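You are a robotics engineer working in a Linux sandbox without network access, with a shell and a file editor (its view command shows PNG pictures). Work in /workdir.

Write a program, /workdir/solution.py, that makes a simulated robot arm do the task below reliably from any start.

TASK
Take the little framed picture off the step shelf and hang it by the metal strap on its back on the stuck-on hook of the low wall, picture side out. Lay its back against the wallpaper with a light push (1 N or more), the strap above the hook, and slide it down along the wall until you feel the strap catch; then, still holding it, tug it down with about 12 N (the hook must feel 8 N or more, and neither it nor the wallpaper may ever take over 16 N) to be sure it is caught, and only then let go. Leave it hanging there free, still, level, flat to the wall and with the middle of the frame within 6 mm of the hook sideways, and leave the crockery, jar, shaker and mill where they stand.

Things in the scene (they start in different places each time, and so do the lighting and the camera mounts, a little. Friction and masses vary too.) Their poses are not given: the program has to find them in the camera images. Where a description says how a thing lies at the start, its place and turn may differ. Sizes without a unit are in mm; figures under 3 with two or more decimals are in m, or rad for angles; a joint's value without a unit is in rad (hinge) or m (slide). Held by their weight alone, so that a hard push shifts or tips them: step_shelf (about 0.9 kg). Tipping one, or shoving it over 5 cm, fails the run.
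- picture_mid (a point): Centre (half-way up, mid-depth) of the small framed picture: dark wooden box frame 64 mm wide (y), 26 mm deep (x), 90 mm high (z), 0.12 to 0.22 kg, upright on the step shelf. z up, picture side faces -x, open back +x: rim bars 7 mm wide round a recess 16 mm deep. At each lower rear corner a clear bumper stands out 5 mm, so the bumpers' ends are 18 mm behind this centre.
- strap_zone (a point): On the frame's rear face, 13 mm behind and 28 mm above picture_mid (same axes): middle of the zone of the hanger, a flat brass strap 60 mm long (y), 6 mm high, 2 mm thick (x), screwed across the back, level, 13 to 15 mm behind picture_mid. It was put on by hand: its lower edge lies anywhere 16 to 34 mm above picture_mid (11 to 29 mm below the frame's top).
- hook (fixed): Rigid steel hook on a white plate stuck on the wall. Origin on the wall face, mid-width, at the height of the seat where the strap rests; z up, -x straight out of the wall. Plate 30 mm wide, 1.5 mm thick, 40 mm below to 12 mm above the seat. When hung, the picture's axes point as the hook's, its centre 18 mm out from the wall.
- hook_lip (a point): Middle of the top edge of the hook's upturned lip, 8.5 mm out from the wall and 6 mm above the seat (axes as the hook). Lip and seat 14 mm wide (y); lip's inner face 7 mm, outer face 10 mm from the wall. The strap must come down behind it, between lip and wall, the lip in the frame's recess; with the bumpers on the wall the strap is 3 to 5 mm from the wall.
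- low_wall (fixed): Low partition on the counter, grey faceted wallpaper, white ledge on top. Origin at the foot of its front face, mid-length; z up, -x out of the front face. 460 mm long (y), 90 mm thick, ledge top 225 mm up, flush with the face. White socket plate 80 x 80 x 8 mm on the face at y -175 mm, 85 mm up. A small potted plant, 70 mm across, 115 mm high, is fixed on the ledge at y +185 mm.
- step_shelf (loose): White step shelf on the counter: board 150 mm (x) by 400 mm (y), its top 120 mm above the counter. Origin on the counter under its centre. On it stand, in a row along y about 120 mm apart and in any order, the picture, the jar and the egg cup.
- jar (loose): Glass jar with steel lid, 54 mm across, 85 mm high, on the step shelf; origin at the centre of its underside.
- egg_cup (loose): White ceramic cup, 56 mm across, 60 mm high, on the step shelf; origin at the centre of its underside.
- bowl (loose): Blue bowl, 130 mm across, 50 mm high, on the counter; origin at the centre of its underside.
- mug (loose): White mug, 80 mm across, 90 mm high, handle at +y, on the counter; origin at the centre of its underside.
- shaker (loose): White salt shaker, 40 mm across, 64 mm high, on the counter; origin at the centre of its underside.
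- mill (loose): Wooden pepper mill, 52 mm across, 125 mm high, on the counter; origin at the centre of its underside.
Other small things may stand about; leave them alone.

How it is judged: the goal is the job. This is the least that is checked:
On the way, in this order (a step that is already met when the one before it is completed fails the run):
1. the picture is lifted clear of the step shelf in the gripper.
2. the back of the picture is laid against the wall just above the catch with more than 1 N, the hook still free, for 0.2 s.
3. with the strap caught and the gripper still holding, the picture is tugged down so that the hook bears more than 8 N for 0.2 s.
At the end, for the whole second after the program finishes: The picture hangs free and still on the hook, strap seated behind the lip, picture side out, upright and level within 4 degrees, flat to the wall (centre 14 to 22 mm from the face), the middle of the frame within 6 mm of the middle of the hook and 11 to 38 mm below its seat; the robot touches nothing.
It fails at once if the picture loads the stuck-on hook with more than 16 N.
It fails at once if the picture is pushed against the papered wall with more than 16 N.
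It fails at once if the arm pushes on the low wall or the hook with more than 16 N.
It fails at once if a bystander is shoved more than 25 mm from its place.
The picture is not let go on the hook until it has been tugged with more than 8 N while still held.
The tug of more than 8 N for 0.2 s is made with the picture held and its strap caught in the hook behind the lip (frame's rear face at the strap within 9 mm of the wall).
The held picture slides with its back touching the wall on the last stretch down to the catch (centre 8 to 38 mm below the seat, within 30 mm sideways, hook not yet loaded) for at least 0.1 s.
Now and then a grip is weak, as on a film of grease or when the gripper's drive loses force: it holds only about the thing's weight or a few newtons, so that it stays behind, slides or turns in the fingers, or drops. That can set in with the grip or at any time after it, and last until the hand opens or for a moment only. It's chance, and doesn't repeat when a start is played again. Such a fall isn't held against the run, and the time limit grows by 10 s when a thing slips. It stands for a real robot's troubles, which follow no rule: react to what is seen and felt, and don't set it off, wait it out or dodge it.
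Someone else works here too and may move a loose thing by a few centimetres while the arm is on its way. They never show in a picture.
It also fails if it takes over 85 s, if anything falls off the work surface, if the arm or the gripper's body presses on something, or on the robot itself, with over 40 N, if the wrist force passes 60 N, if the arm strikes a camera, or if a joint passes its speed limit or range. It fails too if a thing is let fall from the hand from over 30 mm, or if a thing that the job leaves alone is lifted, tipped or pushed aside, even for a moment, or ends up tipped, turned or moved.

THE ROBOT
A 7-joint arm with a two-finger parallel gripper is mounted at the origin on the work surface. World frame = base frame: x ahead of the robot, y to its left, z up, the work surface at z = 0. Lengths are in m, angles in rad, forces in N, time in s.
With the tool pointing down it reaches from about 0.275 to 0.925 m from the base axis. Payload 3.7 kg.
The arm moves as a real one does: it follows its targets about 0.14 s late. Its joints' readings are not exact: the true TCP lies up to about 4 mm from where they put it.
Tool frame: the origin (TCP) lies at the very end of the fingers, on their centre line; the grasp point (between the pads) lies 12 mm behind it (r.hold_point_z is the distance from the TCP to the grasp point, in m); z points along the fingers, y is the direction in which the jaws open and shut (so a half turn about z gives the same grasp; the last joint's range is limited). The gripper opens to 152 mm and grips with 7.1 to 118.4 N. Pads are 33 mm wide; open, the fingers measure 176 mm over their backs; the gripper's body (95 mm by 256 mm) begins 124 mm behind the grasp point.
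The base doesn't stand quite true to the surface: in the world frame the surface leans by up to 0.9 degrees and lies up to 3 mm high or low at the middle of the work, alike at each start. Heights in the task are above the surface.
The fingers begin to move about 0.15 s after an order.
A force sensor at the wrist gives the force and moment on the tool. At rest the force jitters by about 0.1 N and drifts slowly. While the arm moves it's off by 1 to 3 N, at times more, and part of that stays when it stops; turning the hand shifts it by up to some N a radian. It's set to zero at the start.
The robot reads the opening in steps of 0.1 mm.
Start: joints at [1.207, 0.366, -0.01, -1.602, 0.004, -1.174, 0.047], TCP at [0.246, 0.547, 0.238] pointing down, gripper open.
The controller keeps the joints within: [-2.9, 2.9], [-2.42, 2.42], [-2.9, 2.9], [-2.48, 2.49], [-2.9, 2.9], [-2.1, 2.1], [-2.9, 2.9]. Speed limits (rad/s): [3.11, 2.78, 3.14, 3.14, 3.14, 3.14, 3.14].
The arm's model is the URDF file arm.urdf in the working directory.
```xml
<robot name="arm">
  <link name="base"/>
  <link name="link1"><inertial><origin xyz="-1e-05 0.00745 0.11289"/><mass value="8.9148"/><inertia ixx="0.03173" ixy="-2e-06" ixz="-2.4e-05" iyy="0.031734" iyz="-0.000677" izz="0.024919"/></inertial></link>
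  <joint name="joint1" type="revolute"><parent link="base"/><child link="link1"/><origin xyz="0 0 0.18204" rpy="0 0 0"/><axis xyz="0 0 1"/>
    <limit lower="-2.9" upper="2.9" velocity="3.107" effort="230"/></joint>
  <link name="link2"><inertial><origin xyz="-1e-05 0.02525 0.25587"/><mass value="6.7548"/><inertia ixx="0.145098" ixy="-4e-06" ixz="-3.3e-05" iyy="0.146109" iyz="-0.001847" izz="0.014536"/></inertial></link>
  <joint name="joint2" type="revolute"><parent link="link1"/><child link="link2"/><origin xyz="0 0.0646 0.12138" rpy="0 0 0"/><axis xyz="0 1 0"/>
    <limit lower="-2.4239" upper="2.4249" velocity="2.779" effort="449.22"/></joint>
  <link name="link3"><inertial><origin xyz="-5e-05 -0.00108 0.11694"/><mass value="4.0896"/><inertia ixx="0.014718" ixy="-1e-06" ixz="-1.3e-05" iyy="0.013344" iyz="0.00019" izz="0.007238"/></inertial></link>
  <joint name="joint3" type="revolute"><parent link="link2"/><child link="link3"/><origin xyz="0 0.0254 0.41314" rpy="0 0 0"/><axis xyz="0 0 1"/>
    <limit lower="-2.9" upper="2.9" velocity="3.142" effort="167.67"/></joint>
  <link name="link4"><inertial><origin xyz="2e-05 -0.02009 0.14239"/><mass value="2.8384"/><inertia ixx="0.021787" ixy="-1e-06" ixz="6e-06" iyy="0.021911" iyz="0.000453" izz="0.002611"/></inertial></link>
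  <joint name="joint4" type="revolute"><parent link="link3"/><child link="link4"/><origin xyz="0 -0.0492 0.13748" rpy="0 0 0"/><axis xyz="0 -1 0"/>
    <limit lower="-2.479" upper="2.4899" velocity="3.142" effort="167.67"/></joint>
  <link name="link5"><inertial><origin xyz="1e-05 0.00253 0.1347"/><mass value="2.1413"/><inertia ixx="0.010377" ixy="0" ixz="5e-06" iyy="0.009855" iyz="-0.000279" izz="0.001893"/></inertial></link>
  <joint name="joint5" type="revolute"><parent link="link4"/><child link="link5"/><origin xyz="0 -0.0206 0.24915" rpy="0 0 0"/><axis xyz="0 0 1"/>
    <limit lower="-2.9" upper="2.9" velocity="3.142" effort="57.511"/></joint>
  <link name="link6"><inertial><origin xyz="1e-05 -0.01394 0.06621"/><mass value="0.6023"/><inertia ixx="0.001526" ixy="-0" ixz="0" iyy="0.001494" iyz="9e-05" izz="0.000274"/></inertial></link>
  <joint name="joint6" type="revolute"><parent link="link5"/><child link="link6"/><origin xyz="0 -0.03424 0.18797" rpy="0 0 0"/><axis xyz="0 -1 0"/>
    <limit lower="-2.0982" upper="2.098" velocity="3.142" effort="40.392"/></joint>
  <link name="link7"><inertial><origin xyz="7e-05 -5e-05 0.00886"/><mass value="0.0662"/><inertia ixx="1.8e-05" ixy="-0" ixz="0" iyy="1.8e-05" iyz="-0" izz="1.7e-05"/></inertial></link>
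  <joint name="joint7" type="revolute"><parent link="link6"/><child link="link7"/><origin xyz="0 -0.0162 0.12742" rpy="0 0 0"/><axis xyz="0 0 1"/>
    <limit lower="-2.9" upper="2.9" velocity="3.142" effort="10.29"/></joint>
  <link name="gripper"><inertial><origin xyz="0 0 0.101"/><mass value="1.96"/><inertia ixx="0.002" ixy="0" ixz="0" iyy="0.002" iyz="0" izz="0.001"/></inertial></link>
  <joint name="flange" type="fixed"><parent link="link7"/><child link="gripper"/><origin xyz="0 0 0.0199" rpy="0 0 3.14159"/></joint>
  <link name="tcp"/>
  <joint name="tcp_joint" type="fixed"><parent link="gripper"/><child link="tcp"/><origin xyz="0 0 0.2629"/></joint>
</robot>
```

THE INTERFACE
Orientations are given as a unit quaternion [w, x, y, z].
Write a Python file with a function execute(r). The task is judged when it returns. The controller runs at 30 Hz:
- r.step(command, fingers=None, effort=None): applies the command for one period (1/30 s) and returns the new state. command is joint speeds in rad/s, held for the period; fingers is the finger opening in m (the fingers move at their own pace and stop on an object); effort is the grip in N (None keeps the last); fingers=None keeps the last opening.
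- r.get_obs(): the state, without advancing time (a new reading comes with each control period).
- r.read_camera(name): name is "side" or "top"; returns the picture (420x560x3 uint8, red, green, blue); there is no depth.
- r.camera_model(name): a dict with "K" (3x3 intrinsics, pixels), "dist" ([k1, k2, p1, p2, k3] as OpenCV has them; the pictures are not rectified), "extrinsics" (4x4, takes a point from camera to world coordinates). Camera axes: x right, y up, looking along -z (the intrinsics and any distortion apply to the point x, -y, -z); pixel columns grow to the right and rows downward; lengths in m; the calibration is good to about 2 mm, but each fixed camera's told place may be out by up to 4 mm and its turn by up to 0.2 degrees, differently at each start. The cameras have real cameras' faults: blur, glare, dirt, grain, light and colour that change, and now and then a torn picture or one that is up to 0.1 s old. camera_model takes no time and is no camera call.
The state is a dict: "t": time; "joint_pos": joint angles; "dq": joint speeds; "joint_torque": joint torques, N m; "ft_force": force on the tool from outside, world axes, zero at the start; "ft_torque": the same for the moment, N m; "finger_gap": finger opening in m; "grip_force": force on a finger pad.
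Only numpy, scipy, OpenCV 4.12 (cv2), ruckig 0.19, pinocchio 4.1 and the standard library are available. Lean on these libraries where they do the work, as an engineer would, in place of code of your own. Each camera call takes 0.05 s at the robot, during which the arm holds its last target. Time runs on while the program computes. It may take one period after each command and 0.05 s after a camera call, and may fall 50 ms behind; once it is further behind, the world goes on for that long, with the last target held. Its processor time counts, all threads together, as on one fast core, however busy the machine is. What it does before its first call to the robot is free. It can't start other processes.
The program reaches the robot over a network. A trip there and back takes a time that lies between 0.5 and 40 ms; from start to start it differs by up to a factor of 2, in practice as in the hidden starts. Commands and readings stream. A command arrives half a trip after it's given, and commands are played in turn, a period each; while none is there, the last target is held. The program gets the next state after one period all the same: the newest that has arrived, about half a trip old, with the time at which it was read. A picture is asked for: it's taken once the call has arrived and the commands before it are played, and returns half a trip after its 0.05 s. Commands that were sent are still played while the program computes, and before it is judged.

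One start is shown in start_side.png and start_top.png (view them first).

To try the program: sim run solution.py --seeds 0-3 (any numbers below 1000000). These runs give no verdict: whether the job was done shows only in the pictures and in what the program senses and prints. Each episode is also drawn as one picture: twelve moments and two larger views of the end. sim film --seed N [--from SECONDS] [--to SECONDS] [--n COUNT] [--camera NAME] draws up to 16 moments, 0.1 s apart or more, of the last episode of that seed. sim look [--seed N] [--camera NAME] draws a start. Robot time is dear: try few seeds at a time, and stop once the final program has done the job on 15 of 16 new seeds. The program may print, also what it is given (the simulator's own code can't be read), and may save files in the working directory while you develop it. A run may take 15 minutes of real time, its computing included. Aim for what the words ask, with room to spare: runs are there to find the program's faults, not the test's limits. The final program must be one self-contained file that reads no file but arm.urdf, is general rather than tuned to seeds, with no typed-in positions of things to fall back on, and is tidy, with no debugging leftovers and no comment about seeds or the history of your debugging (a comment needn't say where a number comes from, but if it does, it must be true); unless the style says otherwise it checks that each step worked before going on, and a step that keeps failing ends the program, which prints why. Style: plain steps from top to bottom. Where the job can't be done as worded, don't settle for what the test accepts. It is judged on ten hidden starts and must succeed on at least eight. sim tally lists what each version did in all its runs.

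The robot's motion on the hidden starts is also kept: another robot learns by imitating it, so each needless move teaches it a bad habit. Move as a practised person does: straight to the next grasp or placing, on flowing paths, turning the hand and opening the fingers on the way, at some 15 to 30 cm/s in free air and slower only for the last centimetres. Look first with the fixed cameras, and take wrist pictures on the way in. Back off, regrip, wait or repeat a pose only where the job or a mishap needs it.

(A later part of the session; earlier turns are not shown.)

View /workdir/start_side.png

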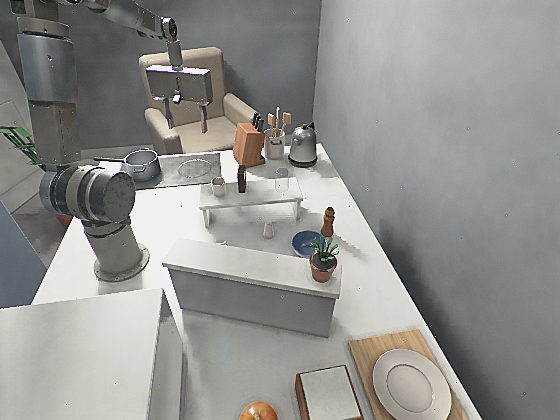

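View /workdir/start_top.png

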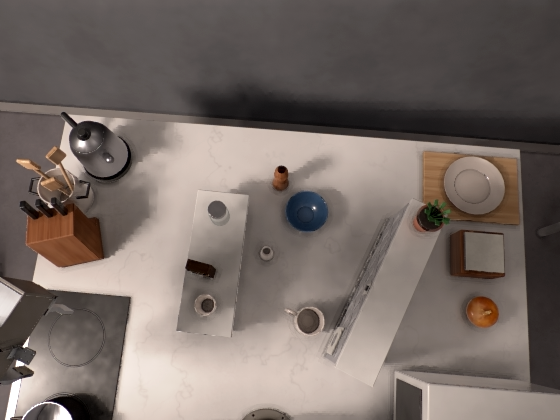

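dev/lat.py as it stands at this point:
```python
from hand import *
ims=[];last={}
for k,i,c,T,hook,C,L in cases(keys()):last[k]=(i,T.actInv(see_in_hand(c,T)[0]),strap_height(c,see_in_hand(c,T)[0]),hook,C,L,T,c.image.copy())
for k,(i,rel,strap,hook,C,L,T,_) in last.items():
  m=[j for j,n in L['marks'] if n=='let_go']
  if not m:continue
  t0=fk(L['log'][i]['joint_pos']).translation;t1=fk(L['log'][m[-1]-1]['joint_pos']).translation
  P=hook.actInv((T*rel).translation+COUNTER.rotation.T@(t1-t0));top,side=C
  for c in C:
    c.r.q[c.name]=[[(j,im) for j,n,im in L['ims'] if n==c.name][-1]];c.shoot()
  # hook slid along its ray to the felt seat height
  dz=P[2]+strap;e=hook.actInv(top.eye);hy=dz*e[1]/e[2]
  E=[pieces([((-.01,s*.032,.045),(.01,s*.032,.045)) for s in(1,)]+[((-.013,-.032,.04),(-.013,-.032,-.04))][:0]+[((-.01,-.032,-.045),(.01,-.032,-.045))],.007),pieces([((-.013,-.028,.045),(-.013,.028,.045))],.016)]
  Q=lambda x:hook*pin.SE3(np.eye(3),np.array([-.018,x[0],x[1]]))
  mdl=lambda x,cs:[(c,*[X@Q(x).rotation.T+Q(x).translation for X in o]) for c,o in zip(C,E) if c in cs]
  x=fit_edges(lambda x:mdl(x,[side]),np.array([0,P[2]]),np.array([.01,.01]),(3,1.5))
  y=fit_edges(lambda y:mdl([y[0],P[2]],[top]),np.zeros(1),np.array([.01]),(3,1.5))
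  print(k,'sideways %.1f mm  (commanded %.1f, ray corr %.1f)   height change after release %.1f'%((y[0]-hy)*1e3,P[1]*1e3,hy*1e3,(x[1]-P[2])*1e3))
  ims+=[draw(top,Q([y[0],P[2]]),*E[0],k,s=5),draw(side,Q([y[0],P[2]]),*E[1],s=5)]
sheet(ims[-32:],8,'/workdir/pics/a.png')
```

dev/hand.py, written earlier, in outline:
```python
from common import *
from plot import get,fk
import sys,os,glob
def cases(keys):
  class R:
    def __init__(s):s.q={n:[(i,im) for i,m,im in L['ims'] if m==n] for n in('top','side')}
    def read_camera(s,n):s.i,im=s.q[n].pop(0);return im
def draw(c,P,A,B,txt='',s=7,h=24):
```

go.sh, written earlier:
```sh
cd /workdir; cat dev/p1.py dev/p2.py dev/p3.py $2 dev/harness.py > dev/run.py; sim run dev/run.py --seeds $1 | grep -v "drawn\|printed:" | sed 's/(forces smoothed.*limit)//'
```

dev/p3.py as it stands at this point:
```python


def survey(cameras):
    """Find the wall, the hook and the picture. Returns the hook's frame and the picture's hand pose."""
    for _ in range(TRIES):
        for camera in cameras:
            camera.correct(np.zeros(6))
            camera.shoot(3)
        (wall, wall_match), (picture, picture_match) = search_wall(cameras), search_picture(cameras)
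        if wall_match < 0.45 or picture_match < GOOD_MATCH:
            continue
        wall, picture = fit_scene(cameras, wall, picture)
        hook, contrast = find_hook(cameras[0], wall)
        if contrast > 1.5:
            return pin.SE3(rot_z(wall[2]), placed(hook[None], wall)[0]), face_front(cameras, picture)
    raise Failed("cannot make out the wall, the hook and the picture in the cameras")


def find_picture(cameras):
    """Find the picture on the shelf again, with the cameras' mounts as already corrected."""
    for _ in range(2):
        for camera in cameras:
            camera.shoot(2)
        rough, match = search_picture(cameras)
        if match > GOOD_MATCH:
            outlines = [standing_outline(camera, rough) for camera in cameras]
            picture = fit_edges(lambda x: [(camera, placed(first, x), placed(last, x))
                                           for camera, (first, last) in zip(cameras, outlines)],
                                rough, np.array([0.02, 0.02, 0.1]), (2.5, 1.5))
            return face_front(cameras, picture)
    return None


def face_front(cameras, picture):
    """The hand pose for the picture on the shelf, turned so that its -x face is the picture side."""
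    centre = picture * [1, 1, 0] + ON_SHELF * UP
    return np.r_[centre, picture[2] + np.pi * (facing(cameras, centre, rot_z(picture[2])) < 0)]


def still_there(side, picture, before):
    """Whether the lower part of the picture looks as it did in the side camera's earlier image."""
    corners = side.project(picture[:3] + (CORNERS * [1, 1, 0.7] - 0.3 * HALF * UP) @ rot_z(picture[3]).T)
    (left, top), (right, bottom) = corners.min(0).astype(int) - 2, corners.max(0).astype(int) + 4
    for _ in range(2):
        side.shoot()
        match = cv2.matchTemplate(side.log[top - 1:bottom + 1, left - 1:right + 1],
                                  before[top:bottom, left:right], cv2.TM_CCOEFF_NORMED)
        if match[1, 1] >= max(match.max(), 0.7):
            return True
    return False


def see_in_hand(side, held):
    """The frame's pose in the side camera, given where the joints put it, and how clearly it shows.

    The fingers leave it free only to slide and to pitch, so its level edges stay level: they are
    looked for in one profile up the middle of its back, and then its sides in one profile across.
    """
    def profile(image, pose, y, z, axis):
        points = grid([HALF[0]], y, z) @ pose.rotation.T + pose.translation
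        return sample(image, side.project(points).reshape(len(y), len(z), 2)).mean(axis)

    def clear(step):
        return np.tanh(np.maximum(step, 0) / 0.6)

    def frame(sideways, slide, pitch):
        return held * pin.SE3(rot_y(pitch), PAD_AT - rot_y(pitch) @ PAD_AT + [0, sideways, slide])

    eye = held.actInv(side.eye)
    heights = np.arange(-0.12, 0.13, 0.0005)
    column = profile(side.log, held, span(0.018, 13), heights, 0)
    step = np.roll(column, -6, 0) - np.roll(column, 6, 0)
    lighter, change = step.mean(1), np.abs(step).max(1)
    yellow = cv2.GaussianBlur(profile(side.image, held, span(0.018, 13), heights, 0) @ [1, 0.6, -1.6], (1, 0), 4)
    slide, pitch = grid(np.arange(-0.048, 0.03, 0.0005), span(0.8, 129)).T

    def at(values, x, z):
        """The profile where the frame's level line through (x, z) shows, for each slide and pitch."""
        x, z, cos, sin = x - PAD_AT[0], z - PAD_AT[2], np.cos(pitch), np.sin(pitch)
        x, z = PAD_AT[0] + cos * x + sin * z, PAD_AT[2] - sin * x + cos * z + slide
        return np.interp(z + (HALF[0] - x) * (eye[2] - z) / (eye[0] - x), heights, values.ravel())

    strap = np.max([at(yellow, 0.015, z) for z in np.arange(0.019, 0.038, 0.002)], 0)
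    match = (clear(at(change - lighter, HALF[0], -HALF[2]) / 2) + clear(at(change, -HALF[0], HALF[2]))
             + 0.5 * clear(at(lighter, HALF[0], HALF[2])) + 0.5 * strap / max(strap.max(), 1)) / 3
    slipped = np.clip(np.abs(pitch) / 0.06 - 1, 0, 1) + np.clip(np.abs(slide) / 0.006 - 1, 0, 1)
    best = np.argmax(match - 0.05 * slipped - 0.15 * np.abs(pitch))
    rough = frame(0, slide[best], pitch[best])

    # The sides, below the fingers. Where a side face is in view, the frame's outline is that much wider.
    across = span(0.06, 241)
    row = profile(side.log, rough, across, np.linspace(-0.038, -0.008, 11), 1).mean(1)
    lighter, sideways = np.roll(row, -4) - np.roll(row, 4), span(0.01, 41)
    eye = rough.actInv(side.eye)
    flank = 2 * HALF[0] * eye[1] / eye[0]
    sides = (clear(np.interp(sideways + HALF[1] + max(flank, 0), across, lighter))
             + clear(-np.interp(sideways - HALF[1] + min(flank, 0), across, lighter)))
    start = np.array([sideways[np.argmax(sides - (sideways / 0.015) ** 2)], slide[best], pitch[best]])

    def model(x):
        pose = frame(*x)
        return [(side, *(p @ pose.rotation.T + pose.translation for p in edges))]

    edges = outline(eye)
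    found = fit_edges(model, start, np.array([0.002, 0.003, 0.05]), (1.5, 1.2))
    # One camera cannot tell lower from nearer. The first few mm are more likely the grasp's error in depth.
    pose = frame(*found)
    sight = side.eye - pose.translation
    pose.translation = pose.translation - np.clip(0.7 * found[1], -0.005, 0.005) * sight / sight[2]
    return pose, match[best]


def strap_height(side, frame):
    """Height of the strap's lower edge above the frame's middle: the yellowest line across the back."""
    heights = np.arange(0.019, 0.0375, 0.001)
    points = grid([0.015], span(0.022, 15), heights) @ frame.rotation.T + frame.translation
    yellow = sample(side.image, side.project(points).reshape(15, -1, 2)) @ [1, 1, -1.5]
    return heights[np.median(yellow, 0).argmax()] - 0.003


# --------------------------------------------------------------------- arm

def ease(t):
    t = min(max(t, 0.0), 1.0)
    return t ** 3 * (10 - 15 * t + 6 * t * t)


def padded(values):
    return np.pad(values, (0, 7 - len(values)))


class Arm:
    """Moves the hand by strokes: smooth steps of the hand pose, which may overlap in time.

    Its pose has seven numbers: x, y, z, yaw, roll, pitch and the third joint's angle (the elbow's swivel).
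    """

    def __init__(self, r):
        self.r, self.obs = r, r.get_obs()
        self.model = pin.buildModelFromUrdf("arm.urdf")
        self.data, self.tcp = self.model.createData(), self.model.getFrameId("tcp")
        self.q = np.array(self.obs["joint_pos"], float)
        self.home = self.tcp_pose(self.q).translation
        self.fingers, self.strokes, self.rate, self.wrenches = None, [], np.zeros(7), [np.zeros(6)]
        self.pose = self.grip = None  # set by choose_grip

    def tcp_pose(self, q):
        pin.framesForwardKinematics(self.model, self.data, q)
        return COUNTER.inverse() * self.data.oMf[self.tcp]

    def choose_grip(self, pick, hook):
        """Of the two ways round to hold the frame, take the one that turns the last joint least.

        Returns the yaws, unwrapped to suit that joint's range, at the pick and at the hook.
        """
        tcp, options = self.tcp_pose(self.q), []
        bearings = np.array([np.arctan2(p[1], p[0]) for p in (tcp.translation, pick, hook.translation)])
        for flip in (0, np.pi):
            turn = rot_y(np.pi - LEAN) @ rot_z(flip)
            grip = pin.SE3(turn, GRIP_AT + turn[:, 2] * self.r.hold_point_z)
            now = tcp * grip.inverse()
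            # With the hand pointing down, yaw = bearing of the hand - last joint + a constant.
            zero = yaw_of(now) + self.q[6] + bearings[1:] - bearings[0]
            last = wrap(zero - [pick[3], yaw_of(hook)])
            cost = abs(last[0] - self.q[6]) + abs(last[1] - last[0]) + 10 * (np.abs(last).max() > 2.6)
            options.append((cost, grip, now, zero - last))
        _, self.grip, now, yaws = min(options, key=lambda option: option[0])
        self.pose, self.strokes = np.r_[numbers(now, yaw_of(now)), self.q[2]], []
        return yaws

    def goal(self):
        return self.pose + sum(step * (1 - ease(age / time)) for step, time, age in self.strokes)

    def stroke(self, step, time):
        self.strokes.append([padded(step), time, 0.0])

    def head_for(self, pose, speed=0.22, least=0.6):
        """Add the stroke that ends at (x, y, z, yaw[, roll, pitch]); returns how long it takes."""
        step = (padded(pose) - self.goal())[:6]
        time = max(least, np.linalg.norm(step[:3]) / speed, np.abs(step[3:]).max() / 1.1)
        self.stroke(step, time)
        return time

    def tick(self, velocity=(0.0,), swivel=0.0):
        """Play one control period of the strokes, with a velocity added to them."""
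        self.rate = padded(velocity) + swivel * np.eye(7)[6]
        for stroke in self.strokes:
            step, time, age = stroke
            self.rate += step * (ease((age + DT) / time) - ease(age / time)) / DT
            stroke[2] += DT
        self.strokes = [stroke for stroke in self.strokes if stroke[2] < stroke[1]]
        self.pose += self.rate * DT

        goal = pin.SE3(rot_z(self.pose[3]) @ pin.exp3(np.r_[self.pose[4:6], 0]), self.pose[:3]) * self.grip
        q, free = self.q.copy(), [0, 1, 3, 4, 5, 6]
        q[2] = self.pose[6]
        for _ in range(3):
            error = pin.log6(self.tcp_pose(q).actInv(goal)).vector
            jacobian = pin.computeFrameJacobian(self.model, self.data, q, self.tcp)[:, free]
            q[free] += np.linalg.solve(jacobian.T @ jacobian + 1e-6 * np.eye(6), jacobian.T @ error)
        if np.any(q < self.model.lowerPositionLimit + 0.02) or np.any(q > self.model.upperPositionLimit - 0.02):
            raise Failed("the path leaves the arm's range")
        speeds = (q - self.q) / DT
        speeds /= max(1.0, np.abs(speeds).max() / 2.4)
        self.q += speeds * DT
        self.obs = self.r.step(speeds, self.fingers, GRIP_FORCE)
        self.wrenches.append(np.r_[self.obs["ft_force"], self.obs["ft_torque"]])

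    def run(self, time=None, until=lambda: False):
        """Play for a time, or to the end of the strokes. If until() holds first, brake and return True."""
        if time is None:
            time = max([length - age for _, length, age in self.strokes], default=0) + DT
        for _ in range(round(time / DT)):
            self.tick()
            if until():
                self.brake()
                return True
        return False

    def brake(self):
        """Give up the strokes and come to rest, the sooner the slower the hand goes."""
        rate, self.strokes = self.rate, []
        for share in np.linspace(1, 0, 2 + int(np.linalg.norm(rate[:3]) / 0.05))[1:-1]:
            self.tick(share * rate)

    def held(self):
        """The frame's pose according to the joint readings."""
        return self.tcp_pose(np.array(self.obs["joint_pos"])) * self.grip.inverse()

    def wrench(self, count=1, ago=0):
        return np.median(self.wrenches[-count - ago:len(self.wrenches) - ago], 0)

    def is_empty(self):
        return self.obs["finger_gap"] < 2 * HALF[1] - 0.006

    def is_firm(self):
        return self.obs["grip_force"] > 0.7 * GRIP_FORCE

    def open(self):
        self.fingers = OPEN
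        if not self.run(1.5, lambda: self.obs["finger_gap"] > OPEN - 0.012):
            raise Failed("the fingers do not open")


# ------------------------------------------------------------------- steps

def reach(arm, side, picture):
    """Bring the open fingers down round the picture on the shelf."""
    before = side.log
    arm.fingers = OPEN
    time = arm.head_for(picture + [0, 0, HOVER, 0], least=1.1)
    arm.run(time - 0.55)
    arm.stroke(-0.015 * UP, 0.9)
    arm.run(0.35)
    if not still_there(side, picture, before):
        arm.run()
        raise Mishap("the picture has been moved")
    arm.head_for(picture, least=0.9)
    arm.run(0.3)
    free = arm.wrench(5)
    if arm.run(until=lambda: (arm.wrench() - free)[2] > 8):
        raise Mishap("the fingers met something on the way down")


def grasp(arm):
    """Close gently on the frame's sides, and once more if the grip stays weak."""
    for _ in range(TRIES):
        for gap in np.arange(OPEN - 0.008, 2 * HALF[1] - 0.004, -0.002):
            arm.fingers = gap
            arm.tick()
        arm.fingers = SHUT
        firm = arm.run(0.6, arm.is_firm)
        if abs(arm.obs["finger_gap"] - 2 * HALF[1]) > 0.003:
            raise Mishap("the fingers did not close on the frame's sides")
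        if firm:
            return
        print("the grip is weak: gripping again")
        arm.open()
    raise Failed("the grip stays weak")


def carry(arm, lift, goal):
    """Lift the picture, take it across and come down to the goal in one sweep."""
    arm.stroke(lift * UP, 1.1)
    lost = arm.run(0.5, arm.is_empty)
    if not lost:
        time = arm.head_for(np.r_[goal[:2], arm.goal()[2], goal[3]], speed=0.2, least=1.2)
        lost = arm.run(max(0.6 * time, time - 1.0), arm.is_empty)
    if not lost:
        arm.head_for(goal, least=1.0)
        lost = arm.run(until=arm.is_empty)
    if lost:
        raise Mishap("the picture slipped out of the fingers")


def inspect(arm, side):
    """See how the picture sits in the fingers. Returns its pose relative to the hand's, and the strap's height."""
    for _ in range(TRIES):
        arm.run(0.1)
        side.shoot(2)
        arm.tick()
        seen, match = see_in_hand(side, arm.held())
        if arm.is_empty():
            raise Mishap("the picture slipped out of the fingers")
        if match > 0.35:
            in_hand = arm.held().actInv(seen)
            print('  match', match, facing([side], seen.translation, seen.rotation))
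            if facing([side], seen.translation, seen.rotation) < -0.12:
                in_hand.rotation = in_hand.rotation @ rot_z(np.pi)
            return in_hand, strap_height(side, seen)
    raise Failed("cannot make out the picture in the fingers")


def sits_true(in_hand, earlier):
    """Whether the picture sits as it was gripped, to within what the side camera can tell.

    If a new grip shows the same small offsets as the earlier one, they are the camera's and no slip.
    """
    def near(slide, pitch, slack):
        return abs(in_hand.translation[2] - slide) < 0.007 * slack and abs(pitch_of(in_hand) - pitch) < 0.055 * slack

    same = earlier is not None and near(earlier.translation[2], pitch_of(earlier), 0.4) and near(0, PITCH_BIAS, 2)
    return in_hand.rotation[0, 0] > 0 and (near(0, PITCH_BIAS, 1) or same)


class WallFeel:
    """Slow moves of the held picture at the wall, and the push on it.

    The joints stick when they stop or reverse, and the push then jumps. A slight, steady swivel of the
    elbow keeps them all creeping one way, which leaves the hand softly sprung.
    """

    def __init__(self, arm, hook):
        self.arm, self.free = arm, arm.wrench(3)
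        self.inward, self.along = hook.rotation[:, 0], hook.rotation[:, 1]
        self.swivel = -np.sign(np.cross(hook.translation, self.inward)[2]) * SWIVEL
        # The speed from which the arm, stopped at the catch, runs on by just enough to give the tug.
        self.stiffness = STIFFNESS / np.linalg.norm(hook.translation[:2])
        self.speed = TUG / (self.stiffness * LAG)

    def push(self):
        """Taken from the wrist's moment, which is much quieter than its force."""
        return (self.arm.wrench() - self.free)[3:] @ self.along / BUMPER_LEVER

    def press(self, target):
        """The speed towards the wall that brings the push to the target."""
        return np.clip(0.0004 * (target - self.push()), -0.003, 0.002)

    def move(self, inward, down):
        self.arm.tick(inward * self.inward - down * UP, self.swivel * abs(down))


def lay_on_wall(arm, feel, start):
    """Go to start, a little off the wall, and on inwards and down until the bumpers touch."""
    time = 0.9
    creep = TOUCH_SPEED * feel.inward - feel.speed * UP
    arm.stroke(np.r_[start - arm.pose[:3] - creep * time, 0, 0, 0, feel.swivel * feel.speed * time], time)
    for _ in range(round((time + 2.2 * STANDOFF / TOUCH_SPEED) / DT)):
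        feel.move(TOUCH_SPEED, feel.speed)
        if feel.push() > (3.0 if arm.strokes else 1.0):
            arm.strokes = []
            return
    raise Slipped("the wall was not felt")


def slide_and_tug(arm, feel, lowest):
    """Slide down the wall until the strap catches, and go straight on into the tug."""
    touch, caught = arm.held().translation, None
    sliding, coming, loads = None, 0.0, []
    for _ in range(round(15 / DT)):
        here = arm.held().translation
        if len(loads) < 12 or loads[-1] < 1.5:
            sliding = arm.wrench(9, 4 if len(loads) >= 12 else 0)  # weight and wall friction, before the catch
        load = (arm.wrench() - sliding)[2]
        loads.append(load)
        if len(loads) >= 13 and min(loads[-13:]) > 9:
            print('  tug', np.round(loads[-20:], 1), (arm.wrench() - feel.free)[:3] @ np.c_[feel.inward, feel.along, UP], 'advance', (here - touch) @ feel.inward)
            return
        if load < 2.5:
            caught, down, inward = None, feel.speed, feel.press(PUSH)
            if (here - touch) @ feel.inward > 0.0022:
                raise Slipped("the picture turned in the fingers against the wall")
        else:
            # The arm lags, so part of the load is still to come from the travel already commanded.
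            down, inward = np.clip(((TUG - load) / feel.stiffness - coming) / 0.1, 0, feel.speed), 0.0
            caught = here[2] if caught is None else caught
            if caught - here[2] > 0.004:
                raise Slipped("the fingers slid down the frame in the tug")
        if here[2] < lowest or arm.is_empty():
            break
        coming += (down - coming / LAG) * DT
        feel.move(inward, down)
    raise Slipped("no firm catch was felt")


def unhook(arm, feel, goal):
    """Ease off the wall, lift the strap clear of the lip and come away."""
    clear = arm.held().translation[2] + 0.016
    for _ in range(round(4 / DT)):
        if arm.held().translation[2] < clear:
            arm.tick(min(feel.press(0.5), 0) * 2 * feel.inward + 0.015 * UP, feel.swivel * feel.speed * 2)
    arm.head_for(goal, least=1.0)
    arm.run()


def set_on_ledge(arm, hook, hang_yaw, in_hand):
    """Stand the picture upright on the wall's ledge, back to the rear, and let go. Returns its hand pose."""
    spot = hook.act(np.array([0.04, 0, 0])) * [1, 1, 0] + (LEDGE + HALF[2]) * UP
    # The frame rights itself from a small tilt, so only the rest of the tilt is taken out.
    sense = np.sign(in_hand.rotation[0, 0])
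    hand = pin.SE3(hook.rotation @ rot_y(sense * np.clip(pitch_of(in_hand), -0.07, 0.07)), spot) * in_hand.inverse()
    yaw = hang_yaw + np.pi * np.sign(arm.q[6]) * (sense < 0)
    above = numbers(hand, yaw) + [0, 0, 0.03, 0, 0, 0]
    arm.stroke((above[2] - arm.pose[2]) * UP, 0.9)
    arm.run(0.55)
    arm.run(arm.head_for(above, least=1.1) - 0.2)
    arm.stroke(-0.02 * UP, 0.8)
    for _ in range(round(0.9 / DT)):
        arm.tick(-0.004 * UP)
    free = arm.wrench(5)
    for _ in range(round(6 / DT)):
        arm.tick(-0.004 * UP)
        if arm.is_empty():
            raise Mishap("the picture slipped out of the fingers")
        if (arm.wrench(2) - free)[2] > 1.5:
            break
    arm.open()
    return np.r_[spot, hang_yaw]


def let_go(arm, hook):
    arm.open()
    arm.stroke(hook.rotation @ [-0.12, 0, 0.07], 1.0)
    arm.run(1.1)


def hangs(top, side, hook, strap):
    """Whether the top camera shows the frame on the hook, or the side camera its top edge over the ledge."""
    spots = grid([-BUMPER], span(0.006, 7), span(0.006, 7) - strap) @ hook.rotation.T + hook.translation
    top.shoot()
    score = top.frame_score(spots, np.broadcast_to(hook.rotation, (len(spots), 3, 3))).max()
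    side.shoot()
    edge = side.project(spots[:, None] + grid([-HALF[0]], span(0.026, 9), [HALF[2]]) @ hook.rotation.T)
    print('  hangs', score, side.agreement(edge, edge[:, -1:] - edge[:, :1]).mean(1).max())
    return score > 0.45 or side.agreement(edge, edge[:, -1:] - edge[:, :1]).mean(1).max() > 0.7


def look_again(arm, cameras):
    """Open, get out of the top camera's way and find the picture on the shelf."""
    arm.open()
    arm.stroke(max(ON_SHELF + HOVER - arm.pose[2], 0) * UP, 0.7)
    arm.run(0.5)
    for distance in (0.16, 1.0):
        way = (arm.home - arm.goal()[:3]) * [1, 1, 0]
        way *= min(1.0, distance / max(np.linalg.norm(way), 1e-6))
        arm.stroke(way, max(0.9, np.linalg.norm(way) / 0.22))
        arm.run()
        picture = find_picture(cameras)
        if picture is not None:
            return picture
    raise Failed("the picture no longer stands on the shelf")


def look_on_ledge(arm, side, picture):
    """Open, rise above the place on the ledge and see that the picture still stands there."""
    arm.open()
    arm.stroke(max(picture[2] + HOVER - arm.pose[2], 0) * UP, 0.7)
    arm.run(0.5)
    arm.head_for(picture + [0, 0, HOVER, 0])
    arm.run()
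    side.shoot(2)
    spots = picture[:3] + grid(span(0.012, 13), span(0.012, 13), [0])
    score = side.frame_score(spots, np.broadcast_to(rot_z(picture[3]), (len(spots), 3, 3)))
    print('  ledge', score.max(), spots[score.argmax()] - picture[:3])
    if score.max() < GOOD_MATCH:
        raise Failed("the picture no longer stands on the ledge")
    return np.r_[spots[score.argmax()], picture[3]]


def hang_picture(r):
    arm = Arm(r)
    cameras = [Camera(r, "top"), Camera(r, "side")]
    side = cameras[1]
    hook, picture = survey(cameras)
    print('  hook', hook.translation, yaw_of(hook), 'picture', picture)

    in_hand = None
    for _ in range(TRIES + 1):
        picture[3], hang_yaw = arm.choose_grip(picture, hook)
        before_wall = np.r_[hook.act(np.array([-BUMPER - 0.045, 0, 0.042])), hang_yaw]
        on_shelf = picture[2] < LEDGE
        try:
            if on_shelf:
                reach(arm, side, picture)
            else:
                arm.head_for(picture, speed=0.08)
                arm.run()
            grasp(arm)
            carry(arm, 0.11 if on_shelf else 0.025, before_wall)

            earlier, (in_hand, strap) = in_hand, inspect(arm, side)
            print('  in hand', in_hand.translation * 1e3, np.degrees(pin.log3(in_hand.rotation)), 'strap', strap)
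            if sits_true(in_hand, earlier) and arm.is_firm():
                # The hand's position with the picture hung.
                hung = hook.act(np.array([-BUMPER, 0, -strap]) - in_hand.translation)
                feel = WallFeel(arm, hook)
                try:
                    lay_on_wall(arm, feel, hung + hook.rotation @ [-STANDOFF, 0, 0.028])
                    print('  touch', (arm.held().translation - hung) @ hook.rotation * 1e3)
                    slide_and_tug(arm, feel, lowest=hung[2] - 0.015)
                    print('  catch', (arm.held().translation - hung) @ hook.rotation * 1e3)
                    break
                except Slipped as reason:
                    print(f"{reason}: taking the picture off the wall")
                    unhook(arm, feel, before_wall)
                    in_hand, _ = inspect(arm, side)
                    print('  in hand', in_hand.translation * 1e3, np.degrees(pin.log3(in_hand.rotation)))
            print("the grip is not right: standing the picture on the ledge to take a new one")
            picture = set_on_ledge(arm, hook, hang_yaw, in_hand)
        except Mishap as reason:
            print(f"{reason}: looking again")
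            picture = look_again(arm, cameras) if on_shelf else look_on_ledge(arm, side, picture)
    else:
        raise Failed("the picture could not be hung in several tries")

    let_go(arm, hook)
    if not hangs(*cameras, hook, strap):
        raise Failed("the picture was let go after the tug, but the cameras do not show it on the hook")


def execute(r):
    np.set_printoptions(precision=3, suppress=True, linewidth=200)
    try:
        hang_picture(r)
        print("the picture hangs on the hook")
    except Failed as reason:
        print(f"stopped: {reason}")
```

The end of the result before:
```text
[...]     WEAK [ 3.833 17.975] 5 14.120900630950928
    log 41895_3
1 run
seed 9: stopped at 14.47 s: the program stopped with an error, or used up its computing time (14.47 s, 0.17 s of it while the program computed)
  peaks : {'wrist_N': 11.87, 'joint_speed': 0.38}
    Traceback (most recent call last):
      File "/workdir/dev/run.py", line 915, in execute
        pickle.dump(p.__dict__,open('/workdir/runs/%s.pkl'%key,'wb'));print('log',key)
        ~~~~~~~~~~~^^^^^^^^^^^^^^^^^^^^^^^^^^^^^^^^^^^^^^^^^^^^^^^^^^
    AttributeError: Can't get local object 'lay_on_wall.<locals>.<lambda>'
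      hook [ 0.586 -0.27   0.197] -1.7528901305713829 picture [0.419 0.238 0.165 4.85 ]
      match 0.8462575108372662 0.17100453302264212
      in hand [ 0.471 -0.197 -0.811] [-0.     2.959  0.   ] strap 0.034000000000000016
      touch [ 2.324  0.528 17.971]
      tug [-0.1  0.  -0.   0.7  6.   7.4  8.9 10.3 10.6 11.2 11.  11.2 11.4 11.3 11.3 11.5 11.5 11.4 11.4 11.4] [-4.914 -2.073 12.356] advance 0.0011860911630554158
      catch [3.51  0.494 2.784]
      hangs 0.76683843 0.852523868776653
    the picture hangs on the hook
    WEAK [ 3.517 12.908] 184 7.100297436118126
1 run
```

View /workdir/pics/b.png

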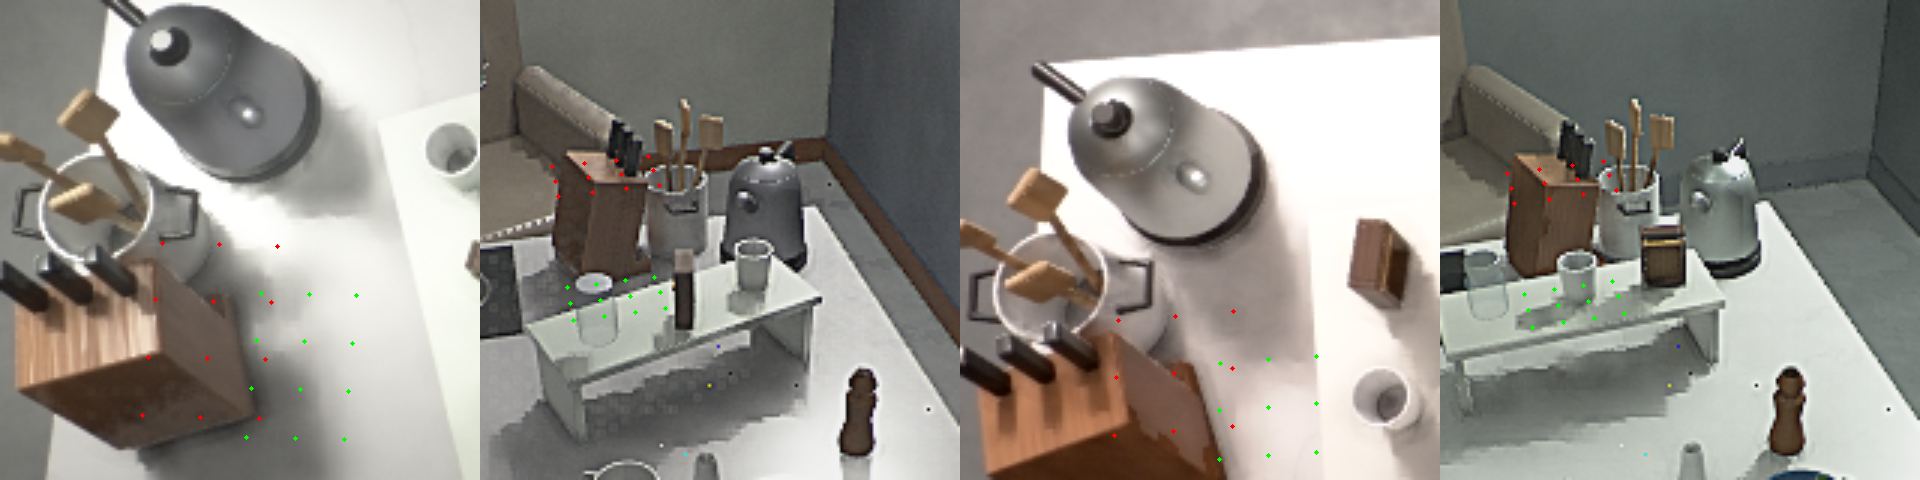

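```bash
cd /workdir/dev; ls -t ../runs | head -4; rm $(ls -t ../runs/69684* | head -1); python plot.py 89260_982 -1.7057 11 19 b; python lat.py 41895_3 89260_982
```

View /workdir/pics/b.png

View /workdir/pics/a.png

```text
69684_17.pkl
41895_3.pkl
89260_982.pkl
41895_823.pkl
41895_3 sideways 0.4 mm  (commanded 0.6, ray corr -1.7)   height change after release -5.8
89260_982 sideways -0.2 mm  (commanded 0.6, ray corr 0.2)   height change after release 0.3
```

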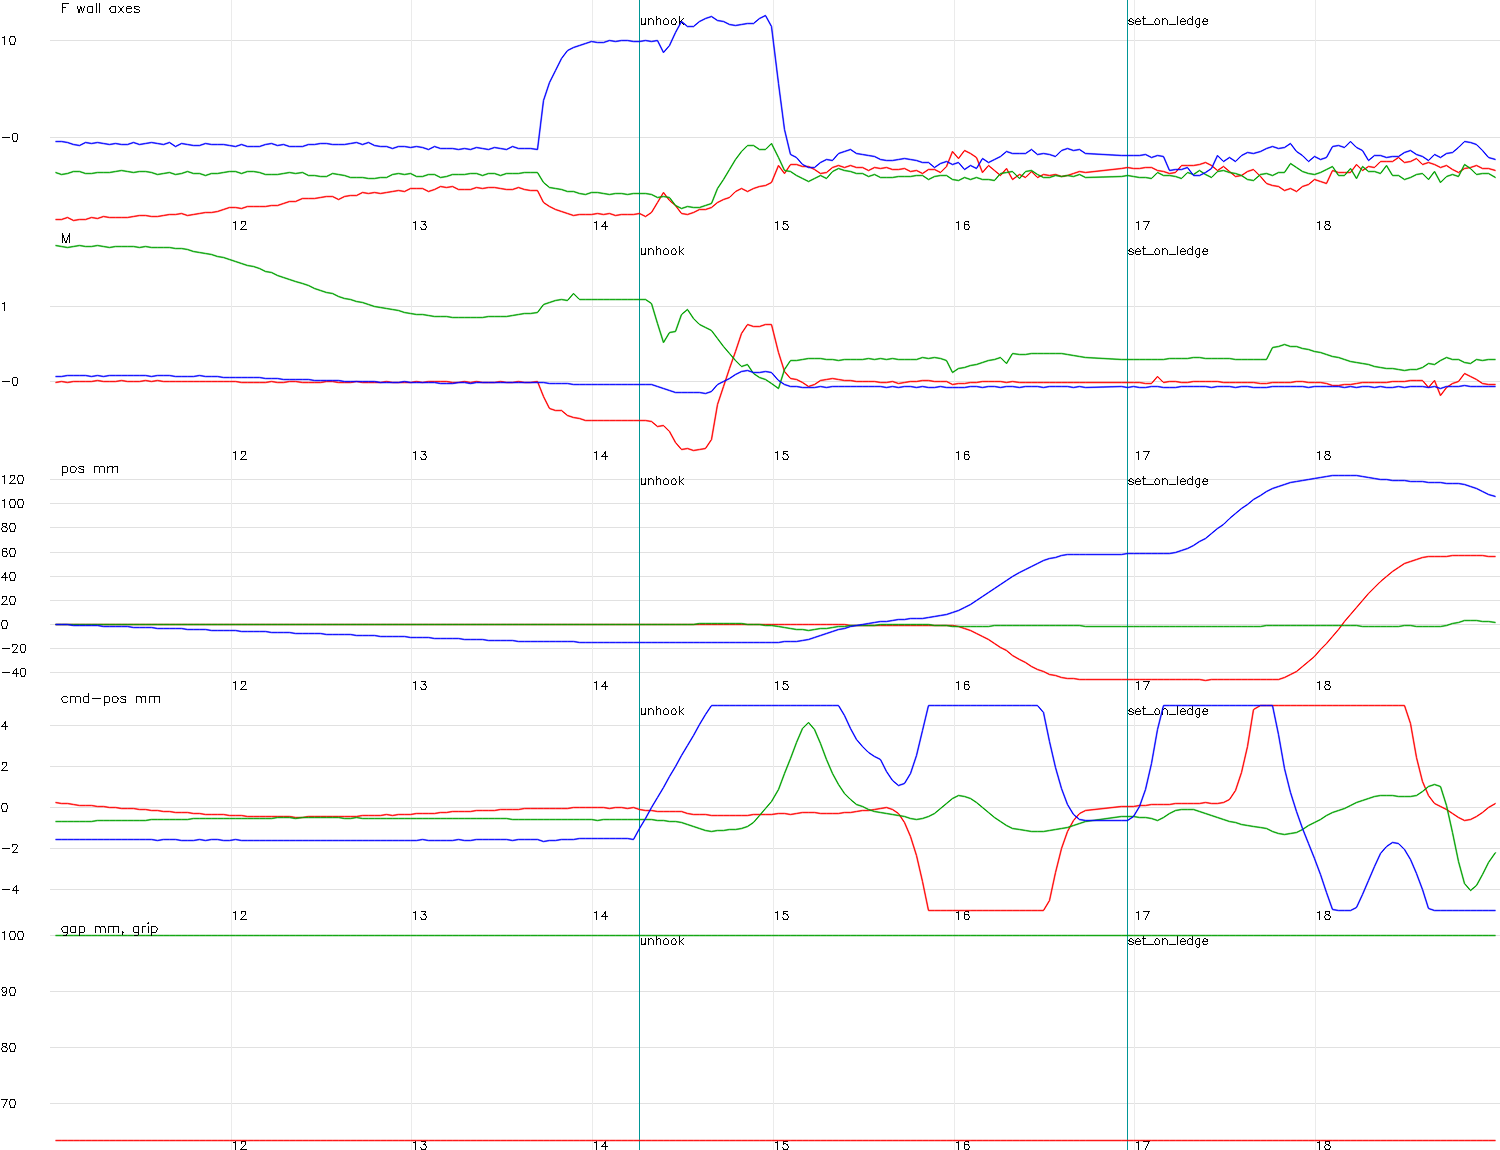

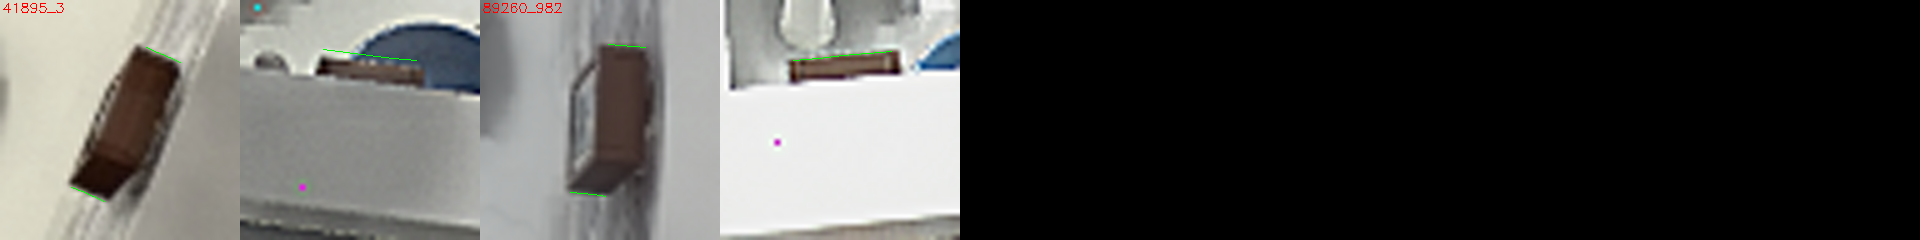

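```bash
cd /workdir/dev; python - <<'E'
s=open('p3.py').read()
a=s.index('def lay_on_wall');b=s.index('def slide_and_tug')
s=s[:a]+'''def lay_on_wall(arm, feel, start):
    """Go to start, a little off the wall, and on inwards and down until the bumpers touch."""
    time = 1.0
    creep = TOUCH_SPEED * feel.inward - feel.speed * UP
    arm.stroke(np.r_[start - arm.pose[:3] - creep * time, 0, 0, 0, feel.swivel * feel.speed * time], time)
    while arm.strokes:
        feel.move(TOUCH_SPEED, feel.speed)
        if feel.push() > PUSH:
            arm.strokes = []
            raise Slipped("the picture met something before the wall")
    feel.free = arm.wrench(15)
    for _ in range(round(2.2 * STANDOFF / TOUCH_SPEED / DT)):
        feel.move(TOUCH_SPEED, feel.speed)
        if feel.push() > 1.0:
            return
    raise Slipped("the wall was not felt")


'''+s[b:]
s=s.replace("> 0.0022:","> 0.0014:")
a=s.index('def unhook');b=s.index('def set_on_ledge')
s=s[:a]+'''def unhook(arm, feel, goal):
    """Ease off the wall, lift the strap over the lip, draw the frame off the hook and come away."""
    start = arm.held().translation
    for _ in range(round(5 / DT)):
        moved = arm.held().translation - start
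        if -moved @ feel.inward > 0.007 and moved[2] > 0.012:
            arm.head_for(goal, least=1.0)
            arm.run()
            return
        if moved[2] < 0.012:
            inward, up = 2 * min(feel.press(0.5), 0), 0.015
        else:
            inward, up = -TOUCH_SPEED * (feel.push() > -1.5), 0.004
        arm.tick(inward * feel.inward + up * UP, feel.swivel * feel.speed * 1.5)
    raise Failed("the picture does not come off the hook")


'''+s[b:]
s=s.replace('''        if arm.is_empty():
            raise Mishap("the picture slipped out of the fingers")
        if (arm.wrench(2) - free)[2] > 1.5:''','''        if arm.is_empty() or (arm.wrench(2) - free)[2] > 1.5:''')
s=s.replace("[-BUMPER - 0.045, 0, 0.042]","[-BUMPER - 0.06, 0, 0.05]")
open('p3.py','w').write(s)
E
cat > f_shot.py <<'E'

_lg=let_go
def let_go(arm,hook):
    arm.r.read_camera('side');_lg(arm,hook)
E
mk(){ cat f_shot.py > $1; cat >> $1 <<E

_re=reach
def reach(arm,side,p):
    _re(arm,side,p);arm.head_for(np.r_[p+[0,0,$2,0],0,$3],least=1.0);arm.run();arm.run(.4)
E
}
mk f1.py 0.022 0.2; mk f2.py 0.012 -0.25; mk f3.py 0.0 0.05
bash go.sh 15 dev/f_shot.py; bash go.sh 6 dev/f1.py; bash go.sh 10 dev/f2.py;  bash go.sh 12 dev/f3.py
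cat > drop.py <<'E'
from hand import *
ims=[];done={}
for k,i,c,T,hook,C,L in cases(keys()):done[k]=(c,hook,L)
for k,(c,hook,L) in done.items():
  S=[im for j,n,im in L['ims'] if n=='side'][-2:];u,v=c.project(hook.translation+[0,0,.04]).astype(int)
  for im in S:
    o=cv2.resize(im[v-22:v+18,u-22:u+22],None,fx=6,fy=6,interpolation=cv2.INTER_CUBIC)
    for y in range(0,240,24):cv2.line(o,(0,y),(20,y),(255,0,0));cv2.line(o,(244,y),(264,y),(255,0,0))
    cv2.putText(o,k,(22,12),0,.45,(255,0,0));ims.append(o)
sheet(ims,8 if len(ims)<9 else 6,'/workdir/pics/b.png')
E
K=$(ls -tr ../runs | tail -4 | sed 's/.pkl//'); python drop.py $K; python hand.py $K
```

View /workdir/pics/a.png

View /workdir/pics/b.png

```text
seed 15: ran (16.57 s, 0.17 s of it while the program computed)
  peaks : {'wrist_N': 9.45, 'joint_speed': 0.46}
      hook [ 0.577 -0.202  0.194] -1.958162945431941 picture [0.491 0.206 0.165 5.349]
      match 0.6286315030156661 0.08176463022828102
      in hand [ 0.457 -2.057  0.077] [ 0.    -1.243  0.   ] strap 0.029000000000000015
      touch [ 0.269  0.632 20.355]
      tug [-0.1  0.3  0.4  0.4  3.7  6.6  7.6  9.4 10.2 10.6 10.9 10.5 10.3 10.4 10.4 10.5 10.3 10.3 10.3 10.5] [-3.359 -1.975 11.185] advance 3.500270537298284e-05
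      catch [0.304 0.687 0.371]
      hangs 0.9006014 0.7669031722267977
    the picture hangs on the hook
    log 41895_142
1 run
seed 6: ran (26.23 s, 0.19 s of it while the program computed)
  peaks : {'wrist_N': 12.21, 'joint_speed': 0.39}
      hook [ 0.552 -0.235  0.199] -1.8640439550706722 picture [0.64  0.302 0.165 0.22 ]
      match 0.7958527836595399 0.3
      in hand [  8.506  -1.241 -17.575] [ 0.    -7.887  0.   ] strap 0.031000000000000017
    the grip is not right: standing the picture on the ledge to take a new one
      match 0.8178469442393851 0.3
      in hand [ 0.53  -1.616 -0.394] [-0.     1.021  0.   ] strap 0.02800000000000001
      touch [ 0.57   0.586 20.112]
      tug [-0.3 -0.3 -0.2  2.1  6.1  7.1  8.6  9.7 10.3 10.7 11.2 11.2 11.4 11.4 11.3 11.5 11.4 11.6 11.6 11.4] [-5.661 -2.682 12.722] advance 0.00014871355494317943
      catch [ 0.719  0.655 -2.688]
      hangs 0.82095754 0.7426321468423729
    the picture hangs on the hook
    WEAK [ 5.542 13.133] 2 0.12729976326227188
    log 59301_165
1 run
seed 10: ran (26.01 s, 0.17 s of it while the program computed)
  peaks : {'wrist_N': 11.35, 'joint_speed': 0.6}
      hook [ 0.531 -0.302  0.196] -1.9292083569704006 picture [0.384 0.33  0.165 1.477]
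      match 0.6555641699764417 0.19709949493408202
      in hand [ -1.04   -1.751 -12.419] [ 0.    14.768  0.   ] strap 0.023000000000000007
    the grip is not right: standing the picture on the ledge to take a new one
      match 0.5838648921529149 0.20110683534294366
      in hand [-3.059 -0.906  0.79 ] [0.    2.691 0.   ] strap 0.02600000000000001
      touch [ 1.871  0.56  18.95 ]
      tug [-0.1 -0.2 -0.1  0.5  5.6  6.7  8.3  9.8 10.5 11.1 11.4 11.5 11.8 11.6 11.8 11.6 11.8 11.8 11.8 11.7] [-3.562 -2.085 12.268] advance 7.869428940763198e-05
      catch [1.95  0.583 2.582]
      hangs 0.8464486 0.8470915716517402
    the picture hangs on the hook
    WEAK [ 4.608 13.942] 2 0.5582644930109382
    log 44921_186
1 run
seed 12: ran (19.11 s, 0.16 s of it while the program computed)
  peaks : {'wrist_N': 10.54, 'joint_speed': 0.26}
      hook [ 0.449 -0.218  0.2  ] -1.9199732483908272 picture [0.647 0.341 0.165 4.577]
      match 0.8222824626675388 0.3
      in hand [-0.448 -3.082  0.222] [ 0.  -0.2  0. ] strap 0.032000000000000015
      touch [-1.983  0.593 23.402]
      tug [ 0.2  0.2  0.2  2.9  6.   7.3  8.5  9.2  9.7  9.9 10.  10.  10.1 10.1 10.1 10.1 10.1 10.1 10.2 10.1] [-4.808 -2.926 11.245] advance 0.00022396282201519598
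      catch [-1.759  0.663  3.691]
      hangs 0.7057633 0.9231569139975088
    the picture hangs on the hook
    log 85644_205
1 run
41895_142 177 [ 0.46 -2.06  0.08] -1.2 0.63 0.029 0.08
59301_165 236 [  8.51  -1.24 -17.57] -7.9 0.8 0.031 0.3
59301_165 439 [ 0.53 -1.62 -0.39] 1.0 0.82 0.028 0.3
44921_186 229 [ -1.04  -1.75 -12.42] 14.8 0.66 0.023 0.2
44921_186 463 [-3.06 -0.91  0.79] 2.7 0.58 0.026 0.2
85644_205 239 [-0.45 -3.08  0.22] -0.2 0.82 0.032 0.3
```

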